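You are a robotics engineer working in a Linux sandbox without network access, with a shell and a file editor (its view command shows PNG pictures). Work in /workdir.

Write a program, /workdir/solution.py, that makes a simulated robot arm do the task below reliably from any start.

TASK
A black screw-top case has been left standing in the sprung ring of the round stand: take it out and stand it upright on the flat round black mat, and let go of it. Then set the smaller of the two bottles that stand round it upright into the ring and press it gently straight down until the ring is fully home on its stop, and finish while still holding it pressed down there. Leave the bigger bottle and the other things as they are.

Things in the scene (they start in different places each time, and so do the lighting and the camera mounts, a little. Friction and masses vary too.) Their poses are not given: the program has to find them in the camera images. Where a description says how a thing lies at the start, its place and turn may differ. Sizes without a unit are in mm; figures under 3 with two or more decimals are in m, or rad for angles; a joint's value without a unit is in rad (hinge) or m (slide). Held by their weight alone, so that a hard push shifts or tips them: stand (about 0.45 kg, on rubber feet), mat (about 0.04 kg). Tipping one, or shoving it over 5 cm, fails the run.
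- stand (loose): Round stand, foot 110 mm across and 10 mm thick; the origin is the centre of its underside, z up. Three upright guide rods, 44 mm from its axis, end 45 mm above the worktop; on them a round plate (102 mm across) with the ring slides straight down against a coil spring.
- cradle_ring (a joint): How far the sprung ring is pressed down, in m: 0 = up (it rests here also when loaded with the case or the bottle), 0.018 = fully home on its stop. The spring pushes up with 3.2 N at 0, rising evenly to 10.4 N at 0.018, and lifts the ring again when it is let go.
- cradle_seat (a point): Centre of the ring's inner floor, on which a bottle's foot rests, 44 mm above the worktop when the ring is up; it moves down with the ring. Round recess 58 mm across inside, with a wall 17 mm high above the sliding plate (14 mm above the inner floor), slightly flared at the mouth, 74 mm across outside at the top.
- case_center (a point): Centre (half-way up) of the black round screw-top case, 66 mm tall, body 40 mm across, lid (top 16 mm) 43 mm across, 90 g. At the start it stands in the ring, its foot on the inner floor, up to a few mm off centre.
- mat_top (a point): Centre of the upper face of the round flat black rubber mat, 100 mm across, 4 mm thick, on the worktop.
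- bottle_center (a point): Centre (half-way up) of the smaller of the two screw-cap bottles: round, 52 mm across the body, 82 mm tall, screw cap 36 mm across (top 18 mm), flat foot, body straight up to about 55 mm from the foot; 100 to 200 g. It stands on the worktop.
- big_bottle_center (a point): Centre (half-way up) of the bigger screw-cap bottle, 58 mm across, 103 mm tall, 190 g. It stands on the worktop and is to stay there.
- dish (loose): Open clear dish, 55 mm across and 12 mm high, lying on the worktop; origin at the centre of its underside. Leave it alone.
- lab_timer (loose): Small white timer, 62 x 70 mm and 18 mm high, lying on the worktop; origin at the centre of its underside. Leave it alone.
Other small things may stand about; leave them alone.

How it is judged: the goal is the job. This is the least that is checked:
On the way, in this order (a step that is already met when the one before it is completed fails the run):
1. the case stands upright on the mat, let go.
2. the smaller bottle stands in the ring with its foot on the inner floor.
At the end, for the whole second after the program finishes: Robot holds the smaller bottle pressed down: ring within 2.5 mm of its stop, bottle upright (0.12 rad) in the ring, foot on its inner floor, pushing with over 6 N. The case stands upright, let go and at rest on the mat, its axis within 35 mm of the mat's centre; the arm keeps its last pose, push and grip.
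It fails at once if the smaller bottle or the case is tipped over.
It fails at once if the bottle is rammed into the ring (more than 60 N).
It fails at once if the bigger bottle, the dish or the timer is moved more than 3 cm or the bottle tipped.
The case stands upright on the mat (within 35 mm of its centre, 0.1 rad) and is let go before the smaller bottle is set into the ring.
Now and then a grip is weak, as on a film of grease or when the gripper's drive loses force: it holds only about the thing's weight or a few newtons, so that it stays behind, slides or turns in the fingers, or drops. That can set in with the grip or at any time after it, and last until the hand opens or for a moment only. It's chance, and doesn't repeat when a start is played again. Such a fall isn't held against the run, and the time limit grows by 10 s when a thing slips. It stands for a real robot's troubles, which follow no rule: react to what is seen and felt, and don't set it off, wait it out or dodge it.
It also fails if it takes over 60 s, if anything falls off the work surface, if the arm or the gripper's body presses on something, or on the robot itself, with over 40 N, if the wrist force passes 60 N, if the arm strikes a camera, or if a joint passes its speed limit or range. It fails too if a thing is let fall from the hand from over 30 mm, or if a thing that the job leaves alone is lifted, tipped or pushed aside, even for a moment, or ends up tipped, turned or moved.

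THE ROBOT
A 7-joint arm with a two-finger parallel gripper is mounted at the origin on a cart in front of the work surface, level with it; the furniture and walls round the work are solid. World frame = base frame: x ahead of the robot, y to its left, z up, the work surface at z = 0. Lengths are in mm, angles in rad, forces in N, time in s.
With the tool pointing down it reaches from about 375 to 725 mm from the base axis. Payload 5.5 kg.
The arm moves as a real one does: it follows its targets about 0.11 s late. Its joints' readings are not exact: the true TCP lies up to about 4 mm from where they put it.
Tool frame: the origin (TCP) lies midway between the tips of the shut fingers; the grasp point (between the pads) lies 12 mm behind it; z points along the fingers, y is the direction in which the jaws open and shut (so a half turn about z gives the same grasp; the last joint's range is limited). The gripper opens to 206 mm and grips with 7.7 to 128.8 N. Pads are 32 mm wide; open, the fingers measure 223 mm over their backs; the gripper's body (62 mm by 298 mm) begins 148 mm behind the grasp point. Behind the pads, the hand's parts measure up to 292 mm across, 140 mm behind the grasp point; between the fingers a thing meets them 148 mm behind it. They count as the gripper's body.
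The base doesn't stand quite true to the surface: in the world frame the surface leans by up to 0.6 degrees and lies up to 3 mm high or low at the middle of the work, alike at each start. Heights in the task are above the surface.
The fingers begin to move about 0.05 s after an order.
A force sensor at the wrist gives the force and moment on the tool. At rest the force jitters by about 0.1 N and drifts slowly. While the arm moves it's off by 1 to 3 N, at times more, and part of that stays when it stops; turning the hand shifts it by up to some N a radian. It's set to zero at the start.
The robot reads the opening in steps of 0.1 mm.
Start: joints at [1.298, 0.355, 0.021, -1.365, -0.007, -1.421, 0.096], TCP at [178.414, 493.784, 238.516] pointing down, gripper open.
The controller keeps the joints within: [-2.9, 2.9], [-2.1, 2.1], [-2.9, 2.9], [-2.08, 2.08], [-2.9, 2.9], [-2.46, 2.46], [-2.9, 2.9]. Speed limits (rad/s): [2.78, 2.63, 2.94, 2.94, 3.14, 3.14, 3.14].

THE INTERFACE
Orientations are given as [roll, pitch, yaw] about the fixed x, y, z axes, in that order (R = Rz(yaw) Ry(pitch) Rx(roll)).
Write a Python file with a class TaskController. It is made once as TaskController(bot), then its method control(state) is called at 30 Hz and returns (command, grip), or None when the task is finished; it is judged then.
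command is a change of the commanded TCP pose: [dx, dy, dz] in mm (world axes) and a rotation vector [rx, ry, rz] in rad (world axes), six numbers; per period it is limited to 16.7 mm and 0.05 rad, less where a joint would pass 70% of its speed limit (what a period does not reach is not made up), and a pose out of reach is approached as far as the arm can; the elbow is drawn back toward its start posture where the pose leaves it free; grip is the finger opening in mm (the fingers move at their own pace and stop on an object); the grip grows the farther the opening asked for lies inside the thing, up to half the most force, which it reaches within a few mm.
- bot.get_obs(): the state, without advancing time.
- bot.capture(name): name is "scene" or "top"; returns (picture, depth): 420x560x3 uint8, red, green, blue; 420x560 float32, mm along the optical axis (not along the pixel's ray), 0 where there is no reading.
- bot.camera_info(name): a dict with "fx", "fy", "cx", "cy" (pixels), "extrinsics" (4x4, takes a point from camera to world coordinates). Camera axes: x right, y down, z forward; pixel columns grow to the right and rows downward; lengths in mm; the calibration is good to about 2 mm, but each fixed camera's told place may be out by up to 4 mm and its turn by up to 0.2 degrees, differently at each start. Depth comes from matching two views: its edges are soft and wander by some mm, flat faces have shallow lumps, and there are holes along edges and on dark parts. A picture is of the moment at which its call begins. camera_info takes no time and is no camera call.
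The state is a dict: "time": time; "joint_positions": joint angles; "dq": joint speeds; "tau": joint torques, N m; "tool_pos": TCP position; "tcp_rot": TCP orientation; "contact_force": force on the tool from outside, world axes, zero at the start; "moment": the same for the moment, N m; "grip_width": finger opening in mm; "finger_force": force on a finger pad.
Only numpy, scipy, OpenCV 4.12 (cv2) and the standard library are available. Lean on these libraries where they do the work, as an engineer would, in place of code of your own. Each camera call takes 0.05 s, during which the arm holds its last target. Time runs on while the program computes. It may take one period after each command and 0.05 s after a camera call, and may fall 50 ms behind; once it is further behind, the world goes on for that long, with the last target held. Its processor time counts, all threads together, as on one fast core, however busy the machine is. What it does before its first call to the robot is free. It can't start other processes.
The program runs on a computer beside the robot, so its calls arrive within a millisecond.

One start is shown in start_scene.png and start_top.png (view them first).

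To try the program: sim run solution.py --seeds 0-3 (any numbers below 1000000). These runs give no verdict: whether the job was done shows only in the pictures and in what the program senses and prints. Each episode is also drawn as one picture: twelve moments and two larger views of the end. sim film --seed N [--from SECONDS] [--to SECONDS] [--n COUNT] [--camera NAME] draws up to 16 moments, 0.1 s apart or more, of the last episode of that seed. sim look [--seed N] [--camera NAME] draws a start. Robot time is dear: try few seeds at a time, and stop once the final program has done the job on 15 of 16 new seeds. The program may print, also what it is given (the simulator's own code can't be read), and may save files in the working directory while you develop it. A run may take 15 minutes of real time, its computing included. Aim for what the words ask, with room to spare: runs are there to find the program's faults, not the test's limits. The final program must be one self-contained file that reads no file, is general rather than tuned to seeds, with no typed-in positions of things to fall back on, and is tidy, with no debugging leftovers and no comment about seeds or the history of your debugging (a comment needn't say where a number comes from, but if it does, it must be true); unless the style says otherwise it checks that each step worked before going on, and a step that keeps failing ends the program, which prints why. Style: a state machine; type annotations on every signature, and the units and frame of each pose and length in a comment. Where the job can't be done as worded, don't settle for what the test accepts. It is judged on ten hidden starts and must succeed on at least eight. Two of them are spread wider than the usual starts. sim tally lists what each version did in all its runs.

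View /workdir/start_scene.png

View /workdir/start_top.png

```bash
cd /workdir; ls -la; sim --help; sim run --help; sim look --help; sim film --help; nproc; python3 -c "import cv2,scipy,numpy;print(cv2.__version__,scipy.__version__,numpy.__version__)"; python3 -c "import matplotlib"
```

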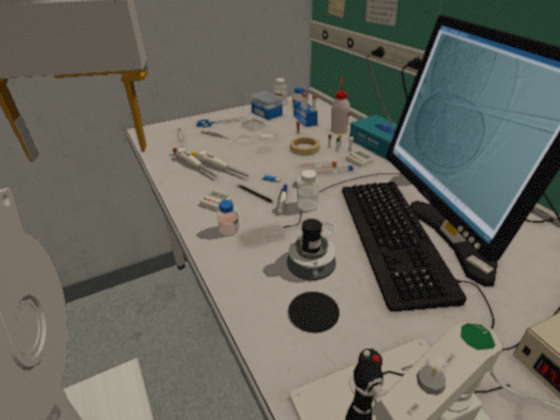

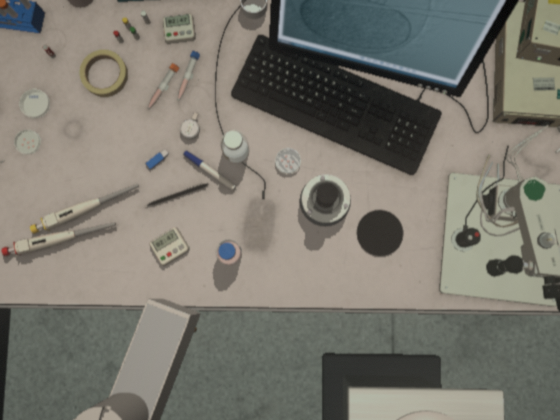

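```text
total 672
drwxr-xr-x  3 agent agent   4096 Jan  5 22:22 .
drwxr-xr-x 23 root  root    4096 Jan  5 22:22 ..
drwxr-xr-x  2 agent agent   4096 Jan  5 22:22 pics
-rw-r--r--  1 agent agent 386667 Jan  1  1970 start_scene.png
-rw-r--r--  1 agent agent 282985 Jan  1  1970 start_top.png
usage: sim [-h] {run,look,film,tally} ...

positional arguments:
  {run,look,film,tally}

options:
  -h, --help            show this help message and exit
usage: sim run [-h] [--seeds SEEDS] [--film] program

positional arguments:
  program

options:
  -h, --help     show this help message and exit
  --seeds SEEDS
  --film
usage: sim look [-h] [--seed SEED] [--camera CAMERA]

options:
  -h, --help       show this help message and exit
  --seed SEED
  --camera CAMERA
usage: sim film [-h] [--seed SEED] [--from START] [--to STOP] [--n N]
                [--camera CAMERA]

options:
  -h, --help       show this help message and exit
  --seed SEED
  --from START
  --to STOP
  --n N
  --camera CAMERA
4
4.12.0 1.16.1 2.3.5
Traceback (most recent call last):
  File "<string>", line 1, in <module>
    import matplotlib
ModuleNotFoundError: No module named 'matplotlib'
```

```bash
cd /workdir; mkdir -p data; cat > grab.py <<'E'
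import numpy as np, pickle, os, time
class TaskController:
    def __init__(s,bot): s.bot=bot
    def control(s,st):
        d={'state':st}
        for n in('top','scene'):
            d[n]=[s.bot.capture(n) for _ in range(4)]; d[n+'_info']=s.bot.camera_info(n)
        k='%.3f'%d['top_info']['extrinsics'][0][3]
        pickle.dump(d,open('/workdir/data/g_%s.pkl'%k,'wb'))
        print(k); print(st, d['top_info'], d['scene_info'])
        return None
E
time sim run grab.py --seeds 0-5; ls data pics
```

```text
seed 0: ran (1.7 s)
  peaks (forces smoothed over 0.04 s; joint_speed as a share of its limit): {'wrist_N': 0.08, 'joint_speed': 0.0}
  printed:
    350.391
    {'time': 0.0, 'joint_positions': array([ 1.2984972 ,  0.35517197,  0.02127101, -1.36592478, -0.0073307 ,
           -1.42151595,  0.09551045]), 'dq': array([-7.81940971e-04, -3.04750757e-04, -6.23610273e-04, -2.12011093e-04,
            2.86522295e-04,  1.36721410e-03,  1.72920596e-05]), 'tau': array([-3.12053743e-01, -7.34642098e+01, -3.74814871e+00,  3.79430704e+01,
           -2.20343239e+00,  4.41319204e-02,  2.12295521e-02]), 'tool_pos': array([178.24501338, 493.41060756, 238.10386396]), 'tcp_rot': array([-3.14153478e+00,  9.52013238e-04,  1.22402774e+00]), 'contact_force': array([0., 0., 0.]), 'moment': array([-0.0016267 , -0.00105221, -0.00244682]), 'finger_force': 0.0, 'grip_width': 205.547} {'fx': 657.3575438238258, 'fy': 657.3575438238258, 'cx': 278.42715708491676, 'cy': 202.9698838452351, 'extrinsics': array([[ 4.06759250e-03, -9.91146403e-01,  1.32711199e-01,
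             3.50391126e+02],
           [-9.99990343e-01, -4.25246259e-03, -1.10962589e-03,
             3.10866514e+02],
           [ 1.66415112e-03, -1.32705404e-01, -9.91154128e-01,
             1.37569782e+03],
           [ 0.00000000e+00,  0.00000000e+00,  0.00000000e+00,
             1.00000000e+00]])} {'fx': 378.8445041816615, 'fy': 378.8445041816615, 'cx': 280.42946384661565, 'cy': 210.7380542662231, 'extrinsics': array([[ 8.83336976e-01, -2.93168108e-01,  3.65743417e-01,
             1.93213077e+02],
           [-4.67801283e-01, -5.02052828e-01,  7.27395984e-01,
            -3.27946032e+02],
           [-2.96267873e-02, -8.13631009e-01, -5.80626244e-01,
             5.57774679e+02],
           [ 0.00000000e+00,  0.00000000e+00,  0.00000000e+00,
             1.00000000e+00]])}
seed 1: ran (1.7 s)
  peaks (forces smoothed over 0.04 s; joint_speed as a share of its limit): {'wrist_N': 0.08, 'joint_speed': 0.0}
  printed:
    352.628
    {'time': 0.0, 'joint_positions': array([ 1.29850405,  0.35517826,  0.02126145, -1.36593161, -0.00732876,
           -1.42149782,  0.0954969 ]), 'dq': array([-6.70733637e-04, -2.23239453e-05,  8.27305391e-04,  4.45886043e-04,
            3.81983420e-04,  7.89961213e-04,  2.35167498e-04]), 'tau': array([-3.08971316e-01, -7.34412736e+01, -3.73712245e+00,  3.79703734e+01,
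           -2.18300113e+00,  5.29410222e-02,  2.08704331e-02]), 'tool_pos': array([178.24628762, 493.41370412, 238.09844493]), 'tcp_rot': array([-3.14153556e+00,  9.46955519e-04,  1.22403894e+00]), 'contact_force': array([0., 0., 0.]), 'moment': array([ 0.00241454, -0.00552436,  0.00163444]), 'finger_force': 0.0, 'grip_width': 205.547} {'fx': 657.3575438238258, 'fy': 657.3575438238258, 'cx': 278.42715708491676, 'cy': 202.9698838452351, 'extrinsics': array([[-1.92507114e-02, -9.93953363e-01,  1.08102370e-01,
             3.52628227e+02],
           [-9.99800329e-01,  1.85581134e-02, -7.40935129e-03,
             2.99422406e+02],
           [ 5.35837361e-03, -1.08223420e-01, -9.94112156e-01,
             1.37278652e+03],
           [ 0.00000000e+00,  0.00000000e+00,  0.00000000e+00,
             1.00000000e+00]])} {'fx': 378.8445041816615, 'fy': 378.8445041816615, 'cx': 280.42946384661565, 'cy': 210.7380542662231, 'extrinsics': array([[ 8.80574862e-01, -2.78888310e-01,  3.83156916e-01,
             2.08538848e+02],
           [-4.73867705e-01, -5.07743159e-01,  7.19476395e-01,
            -3.10147671e+02],
           [-6.10825303e-03, -8.15118516e-01, -5.79262026e-01,
             5.62301265e+02],
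           [ 0.00000000e+00,  0.00000000e+00,  0.00000000e+00,
             1.00000000e+00]])}
seed 2: ran (1.7 s)
  peaks (forces smoothed over 0.04 s; joint_speed as a share of its limit): {'wrist_N': 0.08, 'joint_speed': 0.0}
  printed:
    337.263
    {'time': 0.0, 'joint_positions': array([ 1.29851328,  0.35517849,  0.02126585, -1.36592542, -0.00733622,
           -1.42149232,  0.09550147]), 'dq': array([ 4.52612577e-04,  2.81101313e-04,  4.61958322e-04, -7.66430275e-04,
            2.88103708e-04,  4.01925439e-04,  8.88517628e-08]), 'tau': array([-3.12467521e-01, -7.34623264e+01, -3.77140239e+00,  3.79428203e+01,
           -2.19714878e+00,  4.56885666e-02, -3.57955785e-03]), 'tool_pos': array([178.24449555, 493.42134033, 238.1008095 ]), 'tcp_rot': array([-3.14154028e+00,  9.34967905e-04,  1.22404880e+00]), 'contact_force': array([0., 0., 0.]), 'moment': array([ 0.00060809,  0.00317247, -0.00172784]), 'finger_force': 0.0, 'grip_width': 205.547} {'fx': 657.3575438238258, 'fy': 657.3575438238258, 'cx': 278.42715708491676, 'cy': 202.9698838452351, 'extrinsics': array([[-2.89338260e-02, -9.91362165e-01,  1.27921428e-01,
             3.37263340e+02],
           [-9.99559712e-01,  2.95369333e-02,  2.81978819e-03,
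             2.92840942e+02],
           [-6.57383800e-03, -1.27783518e-01, -9.91780297e-01,
             1.39948506e+03],
           [ 0.00000000e+00,  0.00000000e+00,  0.00000000e+00,
             1.00000000e+00]])} {'fx': 378.8445041816615, 'fy': 378.8445041816615, 'cx': 280.42946384661565, 'cy': 210.7380542662231, 'extrinsics': array([[ 8.86197024e-01, -2.72612157e-01,  3.74616399e-01,
             1.89235241e+02],
           [-4.63308054e-01, -5.22651531e-01,  7.15668236e-01,
            -3.29862762e+02],
           [ 6.93973041e-04, -8.07785856e-01, -5.89475640e-01,
             5.68366296e+02],
           [ 0.00000000e+00,  0.00000000e+00,  0.00000000e+00,
             1.00000000e+00]])}
seed 3: ran (1.7 s)
  peaks (forces smoothed over 0.04 s; joint_speed as a share of its limit): {'wrist_N': 0.08, 'joint_speed': 0.0}
  printed:
    352.726
    {'time': 0.0, 'joint_positions': array([ 1.29850663,  0.35517726,  0.02125901, -1.3659262 , -0.00731953,
           -1.42150143,  0.09550363]), 'dq': array([ 5.56486708e-05,  4.31192542e-04, -1.43865180e-04, -5.89364877e-04,
           -8.03373890e-05, -2.50013261e-04, -9.90845484e-05]), 'tau': array([-2.89181315e-01, -7.34525319e+01, -3.75942766e+00,  3.79218737e+01,
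           -2.19774507e+00,  5.90013037e-02,  2.56573129e-02]), 'tool_pos': array([178.24231471, 493.41568006, 238.10045665]), 'tcp_rot': array([-3.14152709e+00,  9.44981203e-04,  1.22403109e+00]), 'contact_force': array([0., 0., 0.]), 'moment': array([-0.00160698, -0.002234  , -0.00341617]), 'finger_force': 0.0, 'grip_width': 205.547} {'fx': 657.3575438238258, 'fy': 657.3575438238258, 'cx': 278.42715708491676, 'cy': 202.9698838452351, 'extrinsics': array([[-1.25331230e-02, -9.93222841e-01,  1.15547866e-01,
             3.52725862e+02],
           [-9.99905055e-01,  1.31108466e-02,  4.24118013e-03,
             2.92292664e+02],
           [-5.72736733e-03, -1.15483740e-01, -9.93292859e-01,
             1.39475603e+03],
           [ 0.00000000e+00,  0.00000000e+00,  0.00000000e+00,
             1.00000000e+00]])} {'fx': 378.8445041816615, 'fy': 378.8445041816615, 'cx': 280.42946384661565, 'cy': 210.7380542662231, 'extrinsics': array([[ 9.00862054e-01, -2.37376460e-01,  3.63455602e-01,
             1.98155374e+02],
           [-4.33749937e-01, -5.26082173e-01,  7.31504299e-01,
            -3.18640370e+02],
           [ 1.75656117e-02, -8.16633310e-01, -5.76889492e-01,
             5.72452220e+02],
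           [ 0.00000000e+00,  0.00000000e+00,  0.00000000e+00,
             1.00000000e+00]])}
seed 4: ran (1.7 s)
  peaks (forces smoothed over 0.04 s; joint_speed as a share of its limit): {'wrist_N': 0.08, 'joint_speed': 0.0}
  printed:
    354.397
    {'time': 0.0, 'joint_positions': array([ 1.29850567,  0.35517854,  0.02126392, -1.3659207 , -0.00732733,
           -1.4215019 ,  0.09548875]), 'dq': array([-2.41331669e-04, -3.27504343e-04, -3.42920314e-04, -3.26554718e-05,
            2.11332692e-04,  6.03699747e-05, -1.01056329e-04]), 'tau': array([-3.04236473e-01, -7.34808888e+01, -3.76780928e+00,  3.79470265e+01,
           -2.20817903e+00,  7.58835868e-02, -9.13584566e-03]), 'tool_pos': array([178.24465349, 493.41844082, 238.1020218 ]), 'tcp_rot': array([-3.14153267e+00,  9.40648566e-04,  1.22405073e+00]), 'contact_force': array([0., 0., 0.]), 'moment': array([ 0.00634525, -0.00455743,  0.00681408]), 'finger_force': 0.0, 'grip_width': 205.547} {'fx': 657.3575438238258, 'fy': 657.3575438238258, 'cx': 278.42715708491676, 'cy': 202.9698838452351, 'extrinsics': array([[-3.13875167e-02, -9.90410077e-01,  1.34546284e-01,
             3.54397098e+02],
           [-9.99497903e-01,  3.05181104e-02, -8.51984164e-03,
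             2.97920774e+02],
           [ 4.33203866e-03, -1.34746146e-01, -9.90870683e-01,
             1.37024989e+03],
           [ 0.00000000e+00,  0.00000000e+00,  0.00000000e+00,
             1.00000000e+00]])} {'fx': 378.8445041816615, 'fy': 378.8445041816615, 'cx': 280.42946384661565, 'cy': 210.7380542662231, 'extrinsics': array([[ 8.82680159e-01, -2.86956871e-01,  3.72198188e-01,
             2.04899798e+02],
           [-4.69973938e-01, -5.38131172e-01,  6.99670879e-01,
            -3.07229399e+02],
           [-4.83918793e-04, -7.92509051e-01, -6.09859960e-01,
             5.82184281e+02],
           [ 0.00000000e+00,  0.00000000e+00,  0.00000000e+00,
             1.00000000e+00]])}
seed 5: ran (1.7 s)
  peaks (forces smoothed over 0.04 s; joint_speed as a share of its limit): {'wrist_N': 0.08, 'joint_speed': 0.0}
  printed:
    328.317
    {'time': 0.0, 'joint_positions': array([ 1.29850715,  0.35517127,  0.02126214, -1.36593666, -0.00732603,
           -1.42151051,  0.09548668]), 'dq': array([-0.00039446, -0.00066391,  0.00023747, -0.00022387,  0.00025488,
           -0.00074644, -0.00054198]), 'tau': array([-2.94669847e-01, -7.34864596e+01, -3.74678791e+00,  3.79113163e+01,
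           -2.21231792e+00,  3.99924024e-02,  3.05894622e-02]), 'tool_pos': array([178.24122581, 493.40704182, 238.10007471]), 'tcp_rot': array([-3.14153379e+00,  9.57932101e-04,  1.22405254e+00]), 'contact_force': array([0., 0., 0.]), 'moment': array([-0.00053625,  0.00143536,  0.0023009 ]), 'finger_force': 0.0, 'grip_width': 205.547} {'fx': 657.3575438238258, 'fy': 657.3575438238258, 'cx': 278.42715708491676, 'cy': 202.9698838452351, 'extrinsics': array([[-1.83902130e-02, -9.90007897e-01,  1.39807596e-01,
             3.28316647e+02],
           [-9.99830517e-01,  1.80894154e-02, -3.42207510e-03,
             2.98452906e+02],
           [ 8.58843689e-04, -1.39846834e-01, -9.90172776e-01,
             1.39978492e+03],
           [ 0.00000000e+00,  0.00000000e+00,  0.00000000e+00,
             1.00000000e+00]])} {'fx': 378.8445041816615, 'fy': 378.8445041816615, 'cx': 280.42946384661565, 'cy': 210.7380542662231, 'extrinsics': array([[ 8.69585317e-01, -2.87824389e-01,  4.01221257e-01,
             1.99170577e+02],
           [-4.93531400e-01, -4.80699396e-01,  7.24813664e-01,
            -3.01551563e+02],
           [-1.57522341e-02, -8.28302609e-01, -5.60059510e-01,
             5.59860955e+02],
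           [ 0.00000000e+00,  0.00000000e+00,  0.00000000e+00,
             1.00000000e+00]])}
6 run
data:
g_328.317.pkl
g_337.263.pkl
g_350.391.pkl
g_352.628.pkl
g_352.726.pkl
g_354.397.pkl

pics:

real	0m22.748s
user	0m0.027s
sys	0m0.008s
```

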